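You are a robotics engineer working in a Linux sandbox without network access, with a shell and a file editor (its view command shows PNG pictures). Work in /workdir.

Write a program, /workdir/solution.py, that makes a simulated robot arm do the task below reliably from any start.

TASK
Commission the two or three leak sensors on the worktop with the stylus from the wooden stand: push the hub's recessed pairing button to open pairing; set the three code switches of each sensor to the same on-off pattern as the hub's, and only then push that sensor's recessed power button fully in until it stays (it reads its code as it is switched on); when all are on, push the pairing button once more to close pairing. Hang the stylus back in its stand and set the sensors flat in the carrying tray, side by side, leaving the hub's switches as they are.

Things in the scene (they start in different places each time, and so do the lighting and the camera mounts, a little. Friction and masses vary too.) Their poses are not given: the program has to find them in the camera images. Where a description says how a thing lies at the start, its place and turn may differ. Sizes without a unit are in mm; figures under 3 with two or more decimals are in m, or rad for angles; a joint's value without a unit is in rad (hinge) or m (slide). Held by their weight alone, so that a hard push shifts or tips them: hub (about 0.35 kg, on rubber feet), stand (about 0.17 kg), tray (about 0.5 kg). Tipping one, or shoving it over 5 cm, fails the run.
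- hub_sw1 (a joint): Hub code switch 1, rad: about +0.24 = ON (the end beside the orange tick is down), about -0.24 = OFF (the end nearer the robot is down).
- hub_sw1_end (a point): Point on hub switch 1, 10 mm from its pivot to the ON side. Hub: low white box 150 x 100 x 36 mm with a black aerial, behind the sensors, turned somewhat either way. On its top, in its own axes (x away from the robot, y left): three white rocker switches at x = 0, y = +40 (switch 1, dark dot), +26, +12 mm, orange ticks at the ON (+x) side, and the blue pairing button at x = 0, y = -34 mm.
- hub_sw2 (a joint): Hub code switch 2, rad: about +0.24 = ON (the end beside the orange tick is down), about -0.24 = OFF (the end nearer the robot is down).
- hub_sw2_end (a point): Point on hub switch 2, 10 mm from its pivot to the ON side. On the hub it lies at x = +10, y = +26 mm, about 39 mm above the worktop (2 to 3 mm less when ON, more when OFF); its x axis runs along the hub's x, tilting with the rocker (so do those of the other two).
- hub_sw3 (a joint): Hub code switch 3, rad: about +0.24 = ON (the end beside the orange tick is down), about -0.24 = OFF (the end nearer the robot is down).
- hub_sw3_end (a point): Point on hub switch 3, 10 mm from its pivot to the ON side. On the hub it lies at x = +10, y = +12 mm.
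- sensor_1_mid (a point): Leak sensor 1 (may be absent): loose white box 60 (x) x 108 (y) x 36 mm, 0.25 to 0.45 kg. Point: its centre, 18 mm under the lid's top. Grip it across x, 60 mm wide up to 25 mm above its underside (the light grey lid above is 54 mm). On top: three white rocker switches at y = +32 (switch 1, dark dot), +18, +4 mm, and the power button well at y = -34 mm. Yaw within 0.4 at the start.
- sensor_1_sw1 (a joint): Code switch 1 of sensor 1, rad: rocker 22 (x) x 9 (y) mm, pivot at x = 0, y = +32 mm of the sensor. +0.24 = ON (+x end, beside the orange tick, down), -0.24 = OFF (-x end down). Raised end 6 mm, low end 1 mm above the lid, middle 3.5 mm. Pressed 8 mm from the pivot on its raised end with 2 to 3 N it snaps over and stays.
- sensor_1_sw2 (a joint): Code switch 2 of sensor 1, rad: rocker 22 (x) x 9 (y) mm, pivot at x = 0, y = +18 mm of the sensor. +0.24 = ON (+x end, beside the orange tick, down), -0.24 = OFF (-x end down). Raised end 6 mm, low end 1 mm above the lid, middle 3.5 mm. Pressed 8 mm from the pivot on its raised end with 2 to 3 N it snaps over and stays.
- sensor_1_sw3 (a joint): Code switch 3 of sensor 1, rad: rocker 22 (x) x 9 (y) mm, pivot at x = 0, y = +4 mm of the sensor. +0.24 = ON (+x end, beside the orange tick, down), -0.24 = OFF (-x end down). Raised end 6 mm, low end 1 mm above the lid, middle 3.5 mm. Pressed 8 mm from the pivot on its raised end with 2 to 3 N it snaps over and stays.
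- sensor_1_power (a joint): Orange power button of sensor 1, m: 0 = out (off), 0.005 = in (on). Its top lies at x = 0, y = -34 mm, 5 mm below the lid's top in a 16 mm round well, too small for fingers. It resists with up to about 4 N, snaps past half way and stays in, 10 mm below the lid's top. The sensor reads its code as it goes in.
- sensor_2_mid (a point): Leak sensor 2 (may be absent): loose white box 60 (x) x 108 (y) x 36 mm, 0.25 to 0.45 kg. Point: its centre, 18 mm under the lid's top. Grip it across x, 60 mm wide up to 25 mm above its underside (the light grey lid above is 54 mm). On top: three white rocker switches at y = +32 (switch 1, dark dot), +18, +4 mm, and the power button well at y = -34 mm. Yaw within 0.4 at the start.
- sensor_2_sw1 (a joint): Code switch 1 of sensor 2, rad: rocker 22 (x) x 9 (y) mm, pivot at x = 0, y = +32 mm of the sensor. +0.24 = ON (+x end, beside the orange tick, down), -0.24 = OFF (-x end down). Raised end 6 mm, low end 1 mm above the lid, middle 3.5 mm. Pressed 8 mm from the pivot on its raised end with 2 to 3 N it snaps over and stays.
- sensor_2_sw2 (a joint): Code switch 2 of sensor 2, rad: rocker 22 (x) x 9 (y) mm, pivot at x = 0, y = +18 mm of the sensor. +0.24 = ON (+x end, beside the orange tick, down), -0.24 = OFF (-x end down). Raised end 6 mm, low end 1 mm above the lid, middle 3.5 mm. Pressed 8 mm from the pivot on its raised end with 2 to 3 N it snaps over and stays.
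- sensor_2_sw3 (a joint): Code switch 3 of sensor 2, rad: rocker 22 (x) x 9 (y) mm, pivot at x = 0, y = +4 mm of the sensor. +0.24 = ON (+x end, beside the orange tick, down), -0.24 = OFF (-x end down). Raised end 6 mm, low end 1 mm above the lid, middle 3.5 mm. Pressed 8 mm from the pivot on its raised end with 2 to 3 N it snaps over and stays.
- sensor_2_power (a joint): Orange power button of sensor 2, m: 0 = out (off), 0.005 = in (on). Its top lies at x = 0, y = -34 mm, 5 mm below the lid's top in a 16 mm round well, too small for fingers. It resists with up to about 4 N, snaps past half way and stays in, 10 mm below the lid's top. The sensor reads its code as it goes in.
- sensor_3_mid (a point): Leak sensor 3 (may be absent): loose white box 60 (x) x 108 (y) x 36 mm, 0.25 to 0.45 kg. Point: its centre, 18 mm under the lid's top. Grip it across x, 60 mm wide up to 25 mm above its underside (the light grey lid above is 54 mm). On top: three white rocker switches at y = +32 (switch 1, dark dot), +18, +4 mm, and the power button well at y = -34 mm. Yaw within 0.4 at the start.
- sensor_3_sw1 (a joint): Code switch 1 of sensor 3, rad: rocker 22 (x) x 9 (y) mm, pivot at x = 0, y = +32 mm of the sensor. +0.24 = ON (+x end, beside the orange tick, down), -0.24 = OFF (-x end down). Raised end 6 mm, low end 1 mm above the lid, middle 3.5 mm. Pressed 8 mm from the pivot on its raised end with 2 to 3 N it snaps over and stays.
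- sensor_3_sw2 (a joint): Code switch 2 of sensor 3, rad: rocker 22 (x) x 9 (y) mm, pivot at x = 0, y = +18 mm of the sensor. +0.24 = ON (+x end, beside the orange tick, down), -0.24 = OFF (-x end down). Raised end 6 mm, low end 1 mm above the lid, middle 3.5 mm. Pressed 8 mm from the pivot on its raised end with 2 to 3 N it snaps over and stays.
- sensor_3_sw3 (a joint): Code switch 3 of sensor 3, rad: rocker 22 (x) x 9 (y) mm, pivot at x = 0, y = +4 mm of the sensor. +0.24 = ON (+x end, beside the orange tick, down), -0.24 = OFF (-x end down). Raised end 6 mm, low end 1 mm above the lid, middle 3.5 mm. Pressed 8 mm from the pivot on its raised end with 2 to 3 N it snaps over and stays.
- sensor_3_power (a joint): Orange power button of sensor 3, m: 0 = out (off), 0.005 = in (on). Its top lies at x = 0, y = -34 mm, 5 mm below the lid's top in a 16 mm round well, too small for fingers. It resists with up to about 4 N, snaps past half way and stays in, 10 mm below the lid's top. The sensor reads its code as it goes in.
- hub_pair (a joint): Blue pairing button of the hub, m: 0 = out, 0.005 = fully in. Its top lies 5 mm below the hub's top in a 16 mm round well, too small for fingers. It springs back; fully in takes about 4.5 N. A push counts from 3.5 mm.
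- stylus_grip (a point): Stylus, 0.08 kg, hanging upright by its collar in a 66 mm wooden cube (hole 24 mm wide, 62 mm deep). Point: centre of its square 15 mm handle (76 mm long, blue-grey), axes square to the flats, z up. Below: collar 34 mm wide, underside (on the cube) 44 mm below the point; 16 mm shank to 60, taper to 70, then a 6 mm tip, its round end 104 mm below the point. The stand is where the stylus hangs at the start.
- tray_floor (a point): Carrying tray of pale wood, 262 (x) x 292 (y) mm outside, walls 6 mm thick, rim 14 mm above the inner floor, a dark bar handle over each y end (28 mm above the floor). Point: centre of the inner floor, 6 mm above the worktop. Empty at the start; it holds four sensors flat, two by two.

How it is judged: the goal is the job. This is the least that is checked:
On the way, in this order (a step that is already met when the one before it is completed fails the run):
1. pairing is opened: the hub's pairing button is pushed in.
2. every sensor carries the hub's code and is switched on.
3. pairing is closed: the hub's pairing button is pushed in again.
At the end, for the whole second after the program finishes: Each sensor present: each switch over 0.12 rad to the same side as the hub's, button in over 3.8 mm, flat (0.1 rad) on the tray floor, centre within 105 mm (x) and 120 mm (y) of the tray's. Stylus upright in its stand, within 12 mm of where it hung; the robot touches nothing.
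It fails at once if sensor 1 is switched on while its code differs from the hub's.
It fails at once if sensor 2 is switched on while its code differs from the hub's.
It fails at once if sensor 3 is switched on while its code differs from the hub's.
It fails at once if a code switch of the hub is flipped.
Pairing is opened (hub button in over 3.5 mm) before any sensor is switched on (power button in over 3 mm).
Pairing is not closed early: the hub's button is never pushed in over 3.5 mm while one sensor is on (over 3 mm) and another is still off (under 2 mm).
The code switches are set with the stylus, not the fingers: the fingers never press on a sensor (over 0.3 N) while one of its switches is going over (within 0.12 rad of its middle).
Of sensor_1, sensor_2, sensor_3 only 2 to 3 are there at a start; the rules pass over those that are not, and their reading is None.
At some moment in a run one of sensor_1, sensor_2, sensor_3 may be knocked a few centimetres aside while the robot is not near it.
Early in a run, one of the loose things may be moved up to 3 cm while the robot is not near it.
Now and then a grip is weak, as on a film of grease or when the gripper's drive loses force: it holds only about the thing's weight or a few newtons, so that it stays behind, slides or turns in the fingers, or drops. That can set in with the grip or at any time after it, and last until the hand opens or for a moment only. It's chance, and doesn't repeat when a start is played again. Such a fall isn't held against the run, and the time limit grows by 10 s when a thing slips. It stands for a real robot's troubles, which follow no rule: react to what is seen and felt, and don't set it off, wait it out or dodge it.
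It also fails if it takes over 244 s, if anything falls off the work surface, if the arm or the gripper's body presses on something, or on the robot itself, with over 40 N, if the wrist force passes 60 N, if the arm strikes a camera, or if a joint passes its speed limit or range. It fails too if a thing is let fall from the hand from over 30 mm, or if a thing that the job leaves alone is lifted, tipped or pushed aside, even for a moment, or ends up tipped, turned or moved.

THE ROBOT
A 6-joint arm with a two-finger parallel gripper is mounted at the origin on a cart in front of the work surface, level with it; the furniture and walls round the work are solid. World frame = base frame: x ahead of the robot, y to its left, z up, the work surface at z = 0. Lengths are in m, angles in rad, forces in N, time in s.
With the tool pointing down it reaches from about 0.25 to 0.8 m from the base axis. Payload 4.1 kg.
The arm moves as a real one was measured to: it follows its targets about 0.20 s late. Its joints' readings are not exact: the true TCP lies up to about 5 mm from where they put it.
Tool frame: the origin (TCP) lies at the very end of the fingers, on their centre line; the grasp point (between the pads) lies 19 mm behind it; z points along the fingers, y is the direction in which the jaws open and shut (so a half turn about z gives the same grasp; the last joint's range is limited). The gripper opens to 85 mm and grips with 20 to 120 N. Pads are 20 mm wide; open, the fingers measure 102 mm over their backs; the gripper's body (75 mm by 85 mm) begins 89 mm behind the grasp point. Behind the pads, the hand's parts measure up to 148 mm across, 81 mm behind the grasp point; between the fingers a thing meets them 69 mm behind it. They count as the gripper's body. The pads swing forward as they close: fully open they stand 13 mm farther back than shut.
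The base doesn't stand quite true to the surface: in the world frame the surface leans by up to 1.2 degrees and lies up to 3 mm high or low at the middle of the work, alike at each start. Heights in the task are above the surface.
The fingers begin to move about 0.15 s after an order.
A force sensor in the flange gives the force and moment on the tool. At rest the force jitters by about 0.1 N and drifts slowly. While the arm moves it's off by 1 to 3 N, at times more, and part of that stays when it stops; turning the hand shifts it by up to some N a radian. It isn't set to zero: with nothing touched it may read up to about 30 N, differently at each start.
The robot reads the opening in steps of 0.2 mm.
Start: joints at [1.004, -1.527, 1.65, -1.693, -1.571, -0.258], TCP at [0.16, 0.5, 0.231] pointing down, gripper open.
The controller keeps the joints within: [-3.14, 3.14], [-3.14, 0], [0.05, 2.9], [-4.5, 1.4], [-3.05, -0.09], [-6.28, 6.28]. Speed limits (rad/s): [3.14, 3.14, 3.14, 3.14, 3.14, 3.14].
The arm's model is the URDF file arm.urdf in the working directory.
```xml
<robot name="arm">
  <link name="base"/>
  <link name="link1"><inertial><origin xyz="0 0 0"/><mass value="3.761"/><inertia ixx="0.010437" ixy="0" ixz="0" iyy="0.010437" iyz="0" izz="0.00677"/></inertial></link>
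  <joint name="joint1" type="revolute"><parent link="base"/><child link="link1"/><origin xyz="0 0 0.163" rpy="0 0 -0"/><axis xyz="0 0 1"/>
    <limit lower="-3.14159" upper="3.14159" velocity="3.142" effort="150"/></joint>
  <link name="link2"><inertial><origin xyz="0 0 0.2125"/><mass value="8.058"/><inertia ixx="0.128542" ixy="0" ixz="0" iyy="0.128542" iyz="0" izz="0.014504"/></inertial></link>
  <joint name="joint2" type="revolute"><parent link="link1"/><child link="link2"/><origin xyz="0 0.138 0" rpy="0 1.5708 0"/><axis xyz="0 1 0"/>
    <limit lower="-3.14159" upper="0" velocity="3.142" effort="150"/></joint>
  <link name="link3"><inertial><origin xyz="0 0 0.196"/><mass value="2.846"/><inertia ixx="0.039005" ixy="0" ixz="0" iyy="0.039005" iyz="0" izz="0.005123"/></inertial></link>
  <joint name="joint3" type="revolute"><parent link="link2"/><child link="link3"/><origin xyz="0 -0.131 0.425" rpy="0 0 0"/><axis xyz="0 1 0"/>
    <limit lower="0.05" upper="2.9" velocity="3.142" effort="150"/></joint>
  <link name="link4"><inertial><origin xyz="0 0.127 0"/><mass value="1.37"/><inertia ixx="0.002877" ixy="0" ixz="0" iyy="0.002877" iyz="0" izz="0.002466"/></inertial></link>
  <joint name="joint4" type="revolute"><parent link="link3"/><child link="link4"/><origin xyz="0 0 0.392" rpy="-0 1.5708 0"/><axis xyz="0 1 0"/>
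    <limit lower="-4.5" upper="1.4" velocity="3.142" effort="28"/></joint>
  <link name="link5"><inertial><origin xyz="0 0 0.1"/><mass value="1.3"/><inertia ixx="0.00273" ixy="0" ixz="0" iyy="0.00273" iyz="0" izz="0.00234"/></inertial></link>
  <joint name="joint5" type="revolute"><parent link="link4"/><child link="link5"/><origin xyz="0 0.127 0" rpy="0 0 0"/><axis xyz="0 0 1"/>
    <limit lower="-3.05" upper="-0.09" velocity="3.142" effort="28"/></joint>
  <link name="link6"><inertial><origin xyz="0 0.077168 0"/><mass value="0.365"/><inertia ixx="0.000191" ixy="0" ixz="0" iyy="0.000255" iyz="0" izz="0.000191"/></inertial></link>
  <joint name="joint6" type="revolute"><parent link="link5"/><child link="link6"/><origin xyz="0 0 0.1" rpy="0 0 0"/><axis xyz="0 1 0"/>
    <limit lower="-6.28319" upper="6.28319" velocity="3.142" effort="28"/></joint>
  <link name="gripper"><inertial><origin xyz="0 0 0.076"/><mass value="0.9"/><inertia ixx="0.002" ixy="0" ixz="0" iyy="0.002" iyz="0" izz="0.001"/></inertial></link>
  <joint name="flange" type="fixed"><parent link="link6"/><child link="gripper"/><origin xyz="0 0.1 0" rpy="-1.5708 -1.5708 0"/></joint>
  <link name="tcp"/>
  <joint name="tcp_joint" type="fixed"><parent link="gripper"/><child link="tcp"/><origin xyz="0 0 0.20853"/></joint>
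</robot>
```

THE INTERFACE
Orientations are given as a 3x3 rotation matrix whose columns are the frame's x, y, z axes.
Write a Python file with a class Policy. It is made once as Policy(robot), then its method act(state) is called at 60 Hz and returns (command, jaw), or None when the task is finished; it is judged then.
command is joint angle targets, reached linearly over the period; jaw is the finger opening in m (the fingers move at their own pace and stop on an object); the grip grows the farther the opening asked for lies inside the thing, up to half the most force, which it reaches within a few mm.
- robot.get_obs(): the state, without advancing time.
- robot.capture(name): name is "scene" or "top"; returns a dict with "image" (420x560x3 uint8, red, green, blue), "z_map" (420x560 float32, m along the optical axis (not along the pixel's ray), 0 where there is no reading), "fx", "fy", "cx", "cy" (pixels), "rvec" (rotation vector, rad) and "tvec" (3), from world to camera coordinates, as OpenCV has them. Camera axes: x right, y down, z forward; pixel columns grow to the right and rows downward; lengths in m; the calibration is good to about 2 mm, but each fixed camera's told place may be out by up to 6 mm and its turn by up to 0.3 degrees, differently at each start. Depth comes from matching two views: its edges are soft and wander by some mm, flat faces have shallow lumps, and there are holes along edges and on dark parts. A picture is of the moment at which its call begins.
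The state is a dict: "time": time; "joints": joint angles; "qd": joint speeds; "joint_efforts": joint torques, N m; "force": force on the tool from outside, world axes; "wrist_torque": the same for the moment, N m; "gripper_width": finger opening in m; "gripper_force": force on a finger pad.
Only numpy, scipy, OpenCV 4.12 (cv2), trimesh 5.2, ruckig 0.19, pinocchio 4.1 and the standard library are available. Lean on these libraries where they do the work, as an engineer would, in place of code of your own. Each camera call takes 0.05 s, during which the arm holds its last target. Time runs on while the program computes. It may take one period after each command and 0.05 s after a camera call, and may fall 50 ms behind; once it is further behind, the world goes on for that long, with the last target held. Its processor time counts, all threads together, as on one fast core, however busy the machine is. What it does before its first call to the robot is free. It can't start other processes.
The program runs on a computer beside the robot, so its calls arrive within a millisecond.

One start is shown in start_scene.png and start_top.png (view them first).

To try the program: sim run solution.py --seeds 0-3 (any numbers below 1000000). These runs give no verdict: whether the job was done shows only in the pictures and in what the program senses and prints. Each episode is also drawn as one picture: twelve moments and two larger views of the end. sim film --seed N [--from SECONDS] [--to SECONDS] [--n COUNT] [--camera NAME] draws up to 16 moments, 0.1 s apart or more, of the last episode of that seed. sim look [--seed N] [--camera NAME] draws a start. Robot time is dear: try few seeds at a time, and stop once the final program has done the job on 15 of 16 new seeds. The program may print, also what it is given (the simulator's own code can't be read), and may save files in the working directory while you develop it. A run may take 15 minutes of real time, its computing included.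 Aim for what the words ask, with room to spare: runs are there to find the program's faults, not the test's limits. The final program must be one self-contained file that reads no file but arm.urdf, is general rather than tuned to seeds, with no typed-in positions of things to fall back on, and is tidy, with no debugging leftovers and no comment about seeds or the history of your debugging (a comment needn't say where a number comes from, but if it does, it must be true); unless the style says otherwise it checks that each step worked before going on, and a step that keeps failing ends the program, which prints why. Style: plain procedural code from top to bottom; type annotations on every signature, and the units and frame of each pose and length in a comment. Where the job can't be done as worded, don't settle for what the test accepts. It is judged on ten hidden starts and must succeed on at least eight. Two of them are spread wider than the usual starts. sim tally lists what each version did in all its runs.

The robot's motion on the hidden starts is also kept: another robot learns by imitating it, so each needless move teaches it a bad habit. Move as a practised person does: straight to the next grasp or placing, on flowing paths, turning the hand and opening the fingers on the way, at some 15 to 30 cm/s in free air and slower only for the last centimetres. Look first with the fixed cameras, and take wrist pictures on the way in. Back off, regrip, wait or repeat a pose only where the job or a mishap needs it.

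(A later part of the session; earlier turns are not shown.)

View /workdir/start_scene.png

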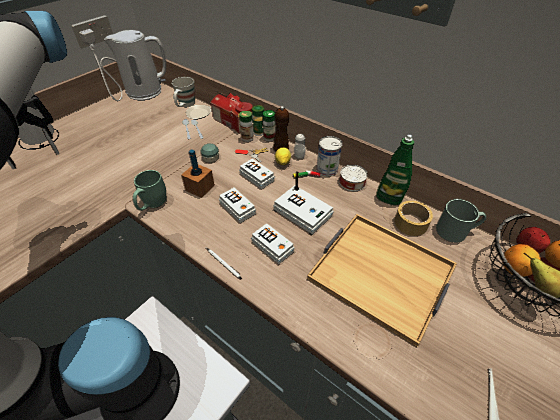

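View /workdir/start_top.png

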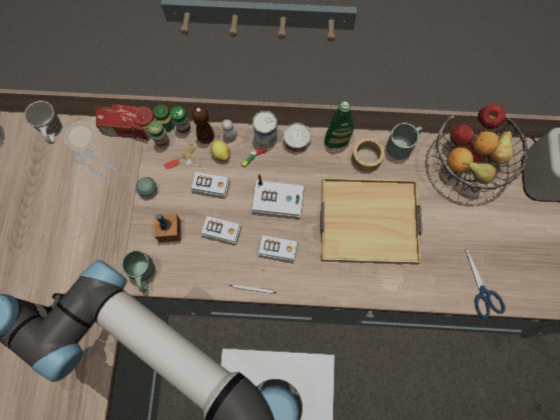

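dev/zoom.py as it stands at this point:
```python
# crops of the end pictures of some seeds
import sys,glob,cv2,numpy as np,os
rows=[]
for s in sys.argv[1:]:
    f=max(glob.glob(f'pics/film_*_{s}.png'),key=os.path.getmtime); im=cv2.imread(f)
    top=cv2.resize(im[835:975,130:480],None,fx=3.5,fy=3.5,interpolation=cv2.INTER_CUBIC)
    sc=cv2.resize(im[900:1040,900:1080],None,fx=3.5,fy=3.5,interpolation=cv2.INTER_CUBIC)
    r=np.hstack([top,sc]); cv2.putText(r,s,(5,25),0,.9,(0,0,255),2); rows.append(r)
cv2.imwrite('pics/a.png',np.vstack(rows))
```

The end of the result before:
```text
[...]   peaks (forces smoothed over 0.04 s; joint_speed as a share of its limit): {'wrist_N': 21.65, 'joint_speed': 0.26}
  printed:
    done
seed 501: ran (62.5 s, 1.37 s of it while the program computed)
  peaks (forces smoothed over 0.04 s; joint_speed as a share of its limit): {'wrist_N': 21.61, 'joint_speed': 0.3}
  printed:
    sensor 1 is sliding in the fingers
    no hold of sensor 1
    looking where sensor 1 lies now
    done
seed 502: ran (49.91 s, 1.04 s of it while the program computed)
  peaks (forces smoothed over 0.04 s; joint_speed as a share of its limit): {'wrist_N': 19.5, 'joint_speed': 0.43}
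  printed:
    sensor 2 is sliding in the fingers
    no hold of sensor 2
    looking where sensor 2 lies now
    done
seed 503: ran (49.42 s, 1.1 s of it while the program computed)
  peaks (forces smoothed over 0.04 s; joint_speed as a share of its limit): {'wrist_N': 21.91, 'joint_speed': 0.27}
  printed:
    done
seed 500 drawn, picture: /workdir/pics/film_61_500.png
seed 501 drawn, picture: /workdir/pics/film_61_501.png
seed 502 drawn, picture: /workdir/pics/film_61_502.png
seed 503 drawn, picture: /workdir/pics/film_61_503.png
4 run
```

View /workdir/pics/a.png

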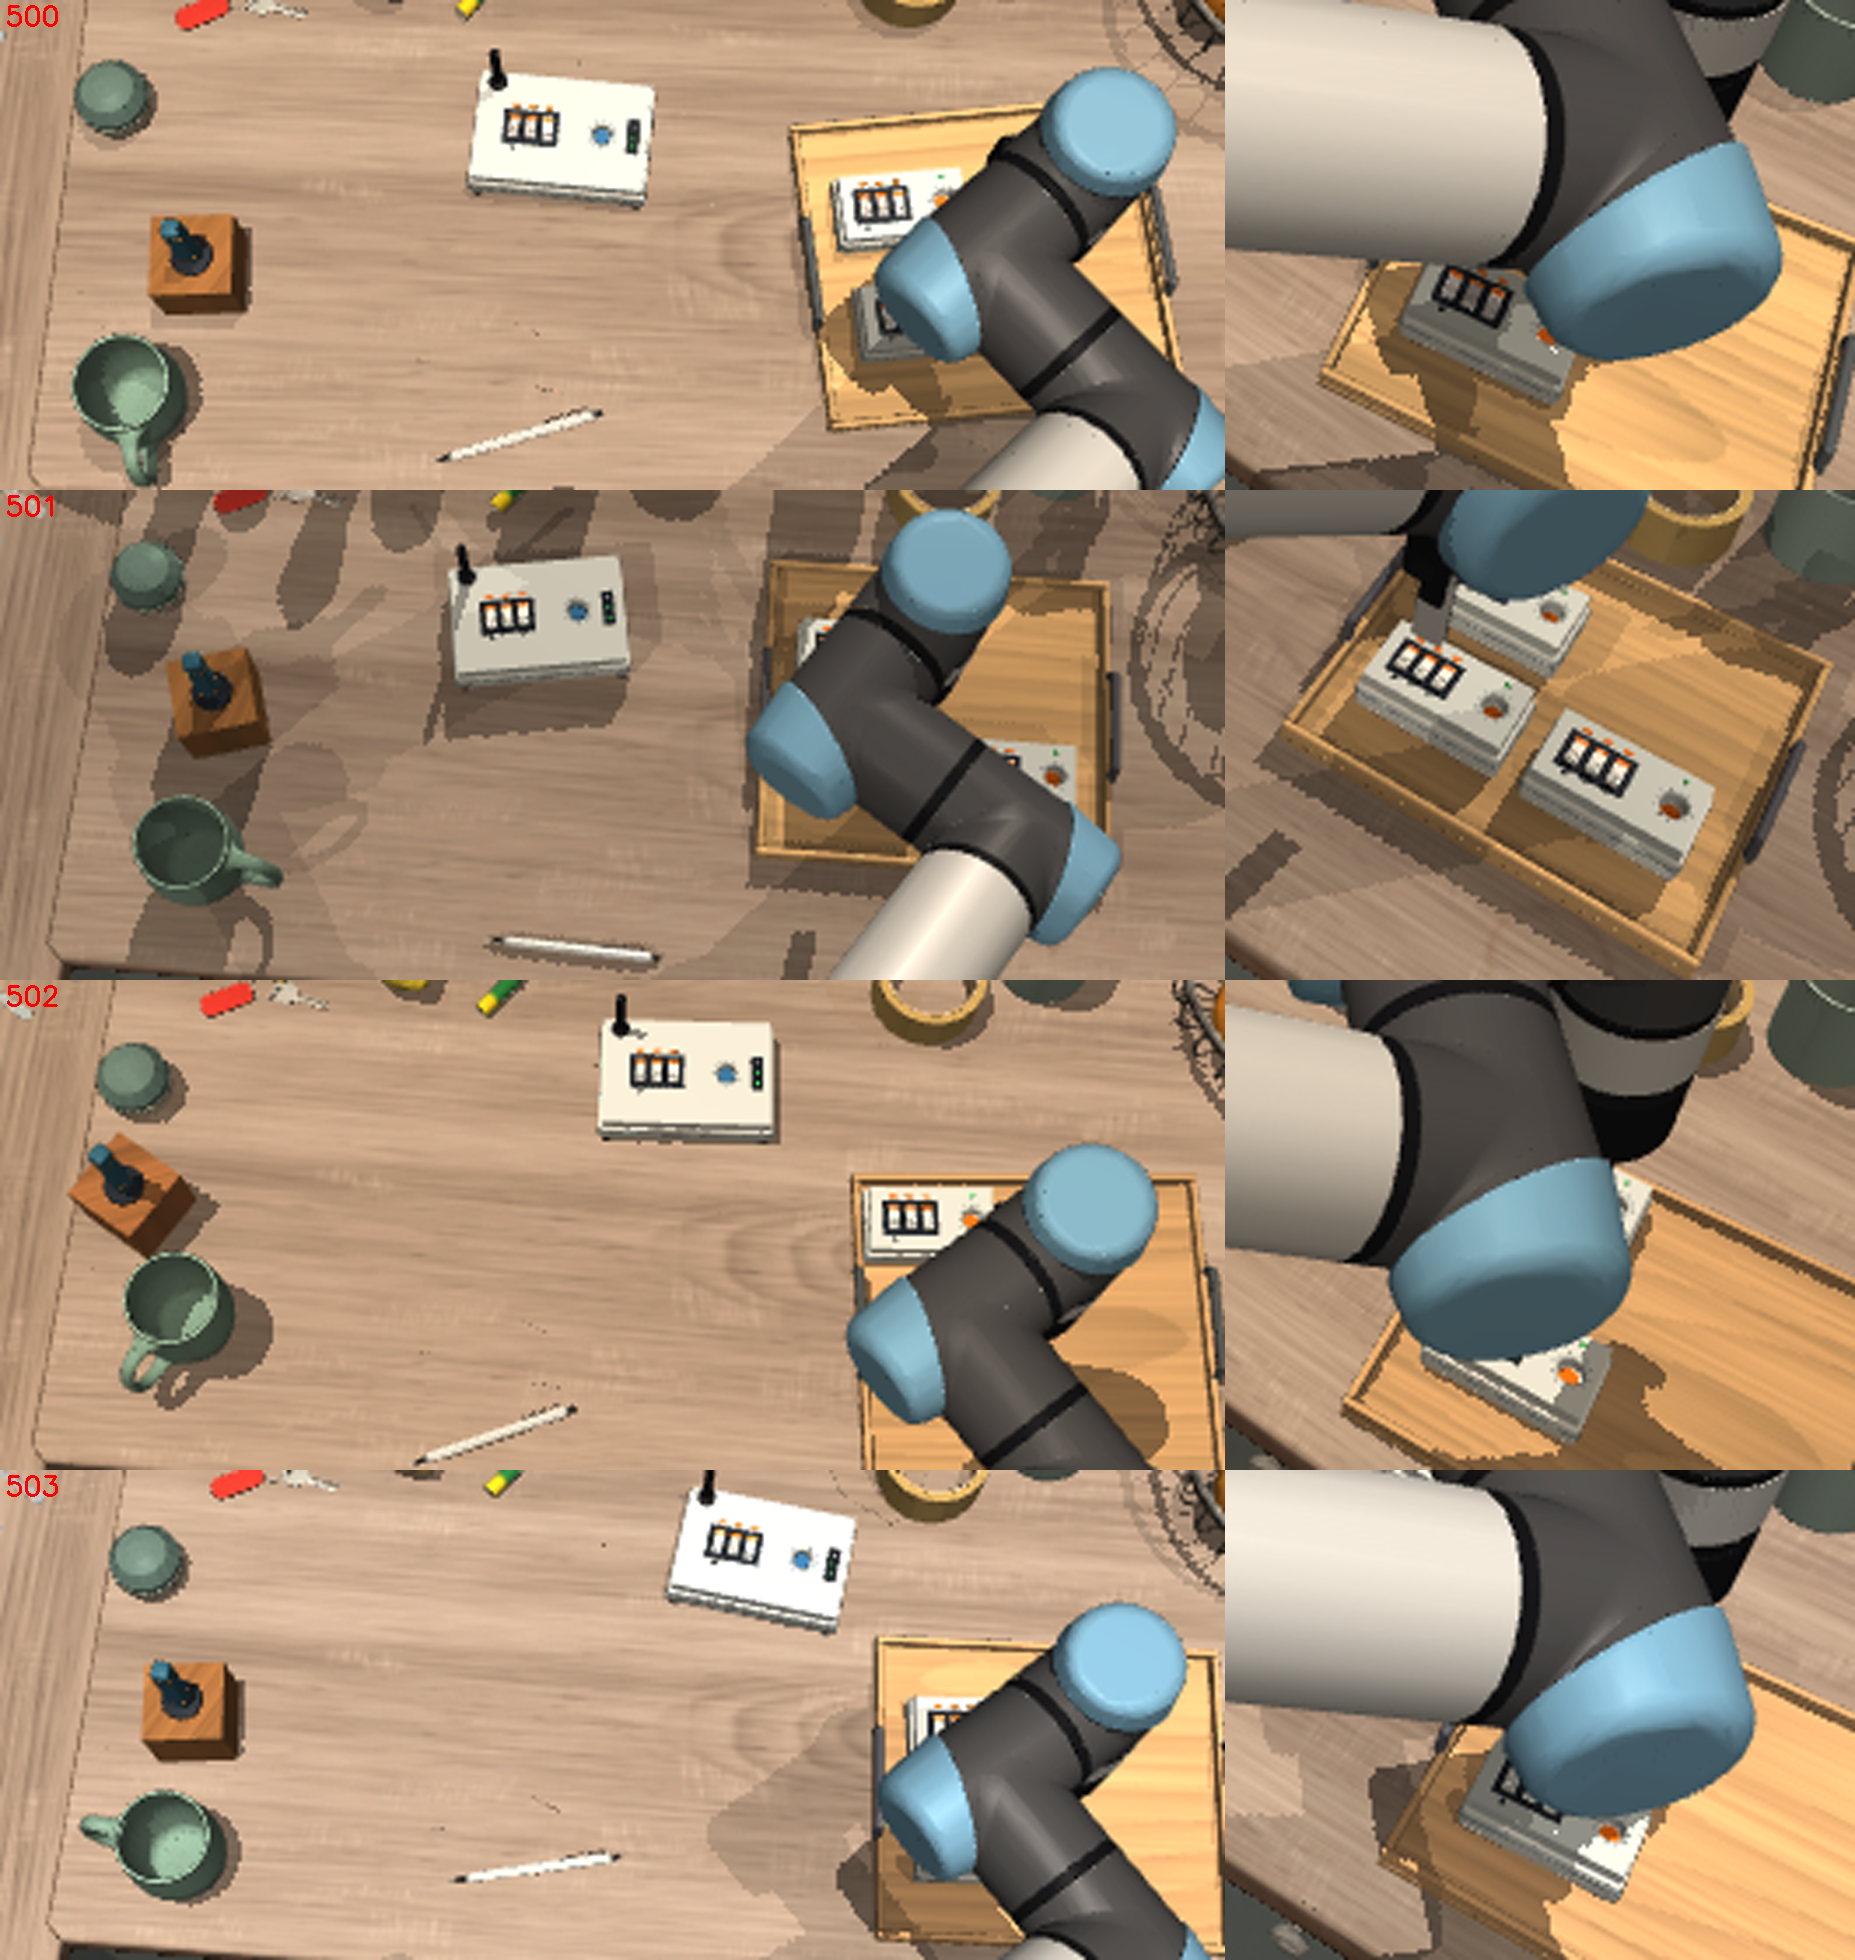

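```bash
cd /workdir && sim film --seed 502 --from 35 --to 49.9 --n 12 --camera top; sim run solution.py --seeds 504-507 2>&1 | cut -c1-200 && python dev/zoom.py 504 505 506 507; cp $(ls -t pics/part_*_502.png | head -1) pics/b.png
```

View /workdir/pics/b.png

View /workdir/pics/a.png

```text
picture: /workdir/pics/part_10_502.png
seed 504: ran (67.01 s, 1.59 s of it while the program computed)
  peaks (forces smoothed over 0.04 s; joint_speed as a share of its limit): {'wrist_N': 21.13, 'joint_speed': 0.31}
  printed:
    sensor 2 is sliding in the fingers
    no hold of sensor 2
    looking where sensor 2 lies now
    done
seed 505: ran (37.33 s, 1.66 s of it while the program computed)
  peaks (forces smoothed over 0.04 s; joint_speed as a share of its limit): {'wrist_N': 13.0, 'joint_speed': 0.68}
  printed:
    the stylus has slipped; taking it afresh
    the stylus has left the hand; looking for it
    stopped: the place [0.492 0.342 0.232] is out of the arm's reach
seed 506: ran (58.87 s, 1.45 s of it while the program computed)
  peaks (forces smoothed over 0.04 s; joint_speed as a share of its limit): {'wrist_N': 22.53, 'joint_speed': 0.28}
  printed:
    done
seed 507: ran (60.3 s, 1.32 s of it while the program computed)
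  peaks (forces smoothed over 0.04 s; joint_speed as a share of its limit): {'wrist_N': 22.58, 'joint_speed': 0.34}
  printed:
    done
seed 504 drawn, picture: /workdir/pics/film_65_504.png
seed 505 drawn, picture: /workdir/pics/film_65_505.png
seed 506 drawn, picture: /workdir/pics/film_65_506.png
seed 507 drawn, picture: /workdir/pics/film_65_507.png
4 run
```

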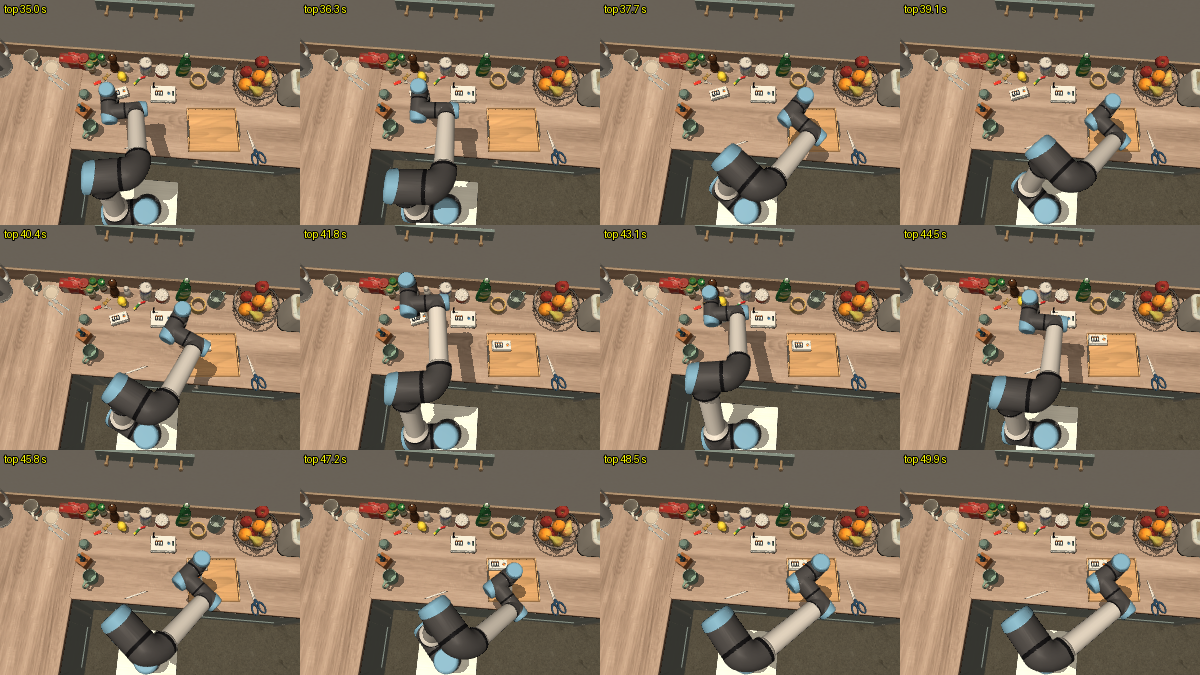

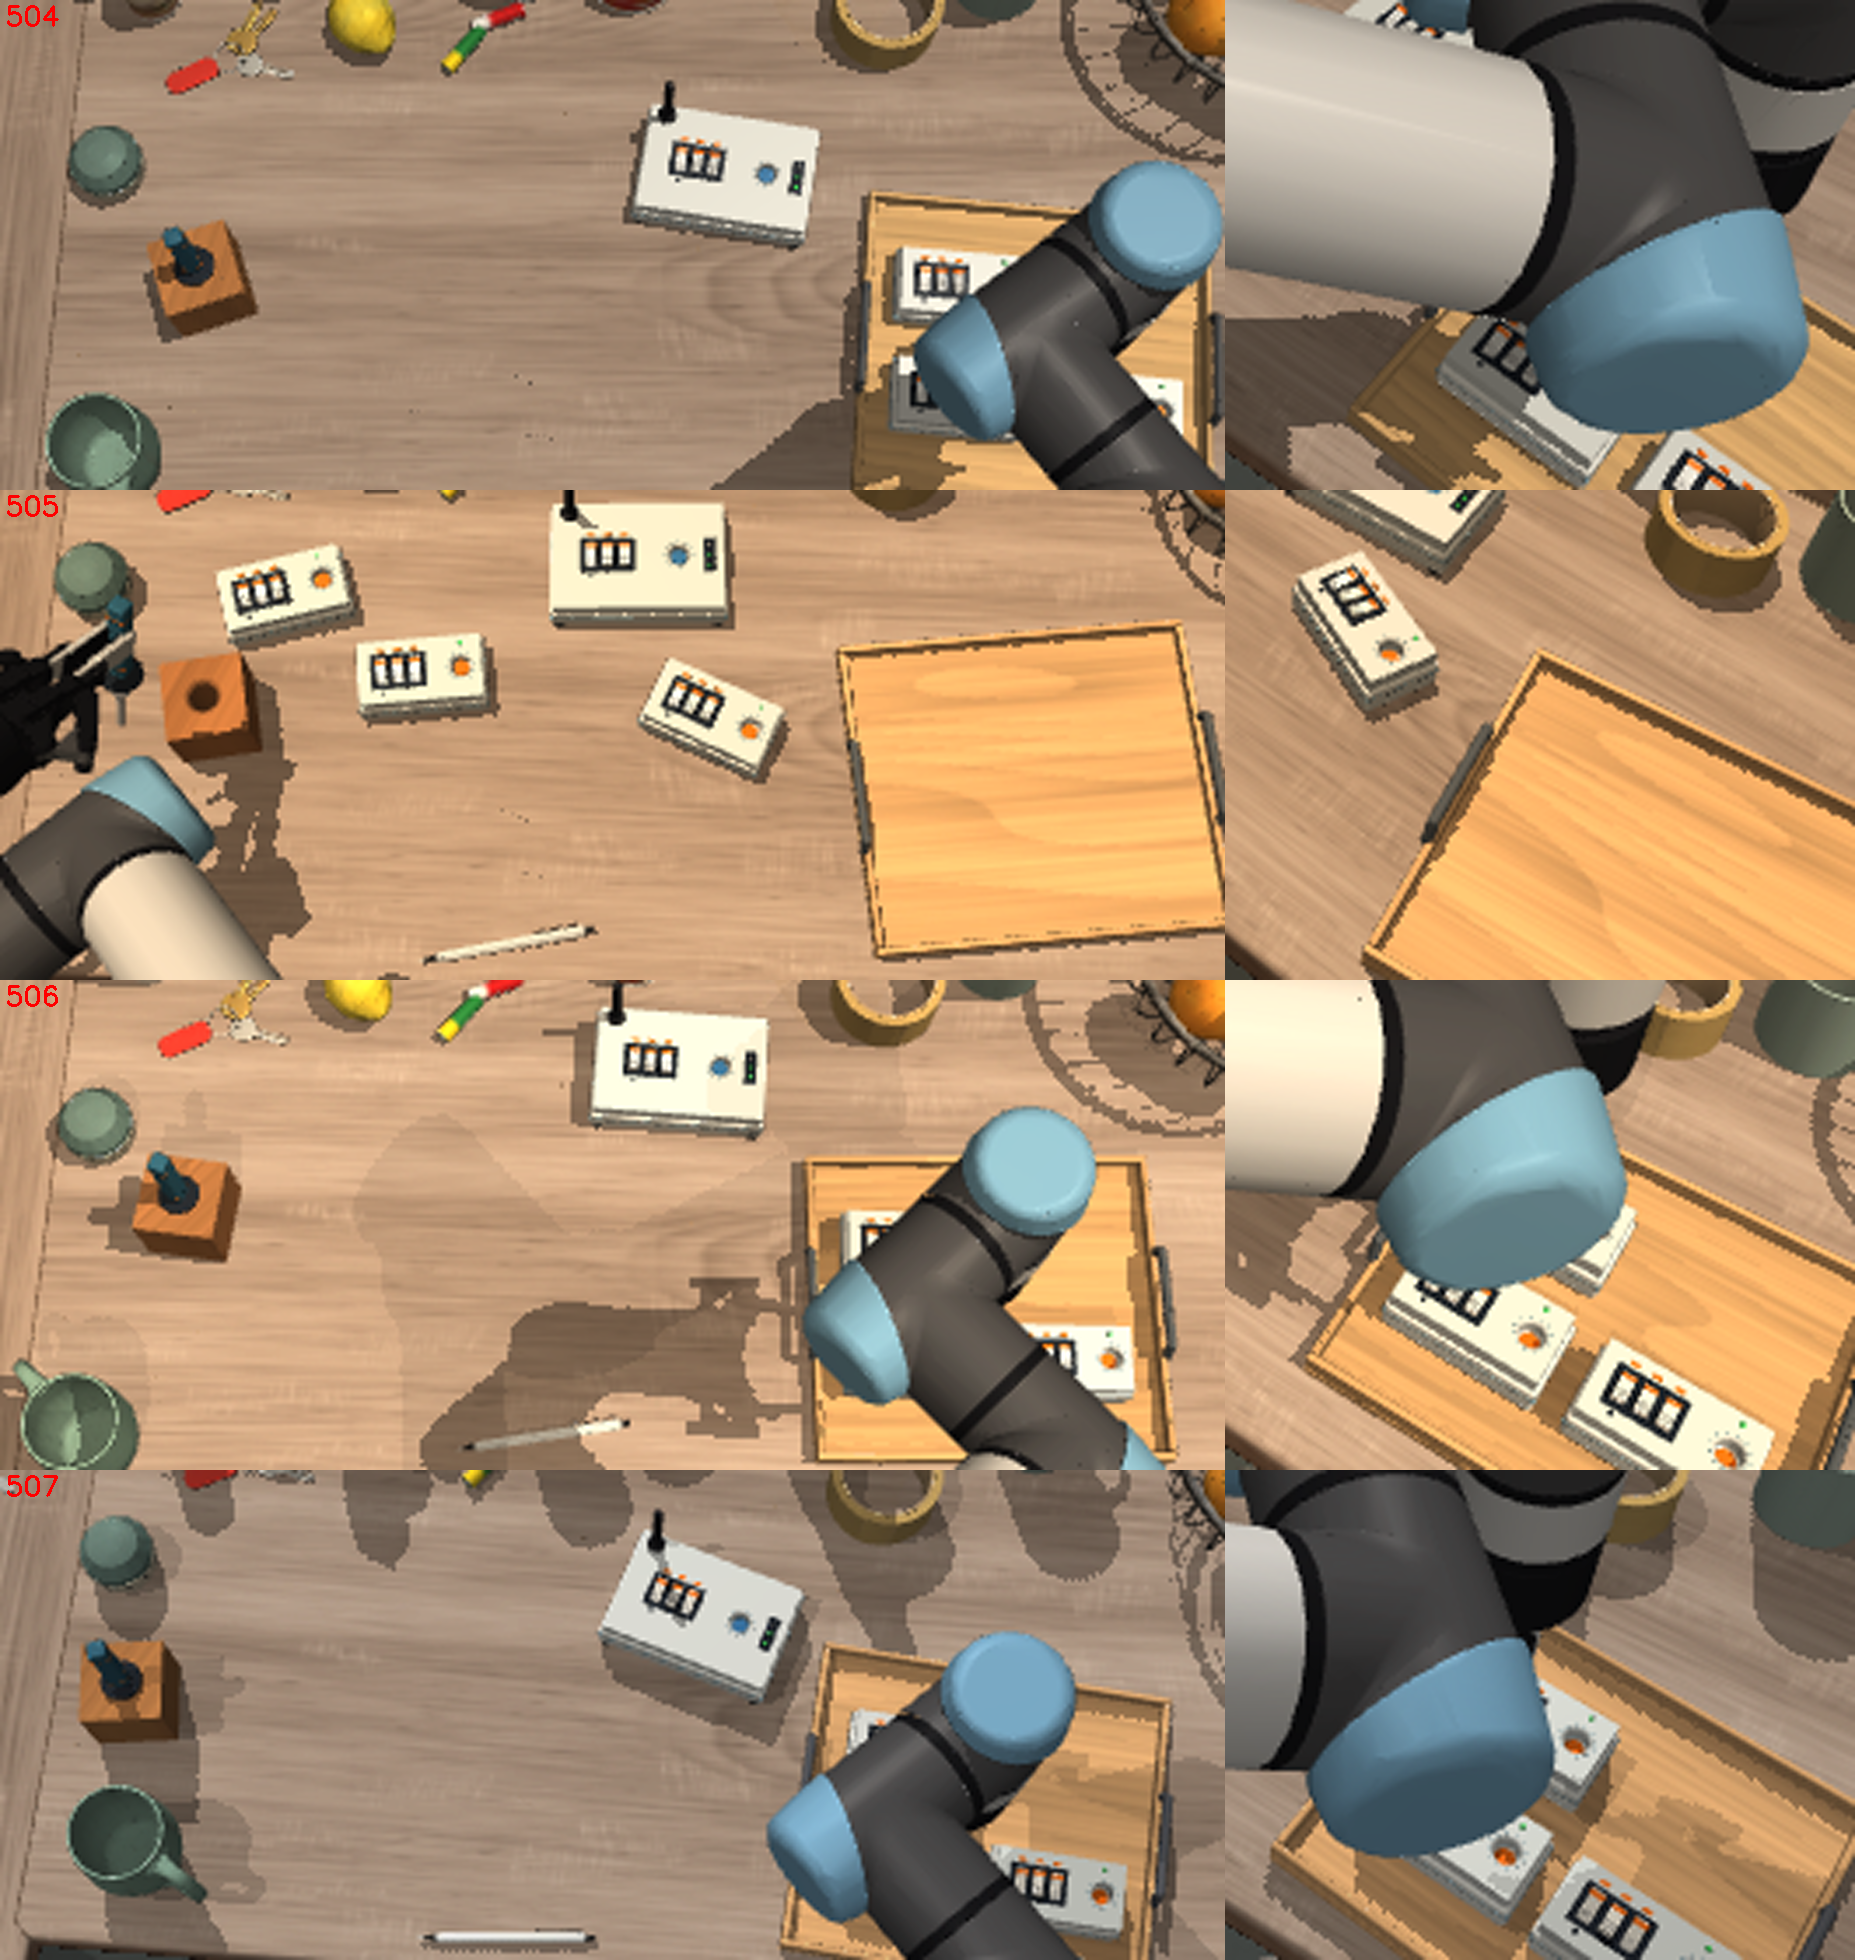

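```bash
cd /workdir && sim film --seed 505 --from 8 --to 37.3 --n 16;  cp $(ls -t pics/part_*_505.png | head -1) pics/b.png; sim tally | tail -1
```

View /workdir/pics/b.png

View /workdir/pics/film_65_505.png

```text
picture: /workdir/pics/part_11_505.png
version 18, solution.py as it stands: 8 runs, on seeds 500-507; peak wrist force 23 N, highest fall 44 mm, largest shift of a thing to be left alone 147 mm
```

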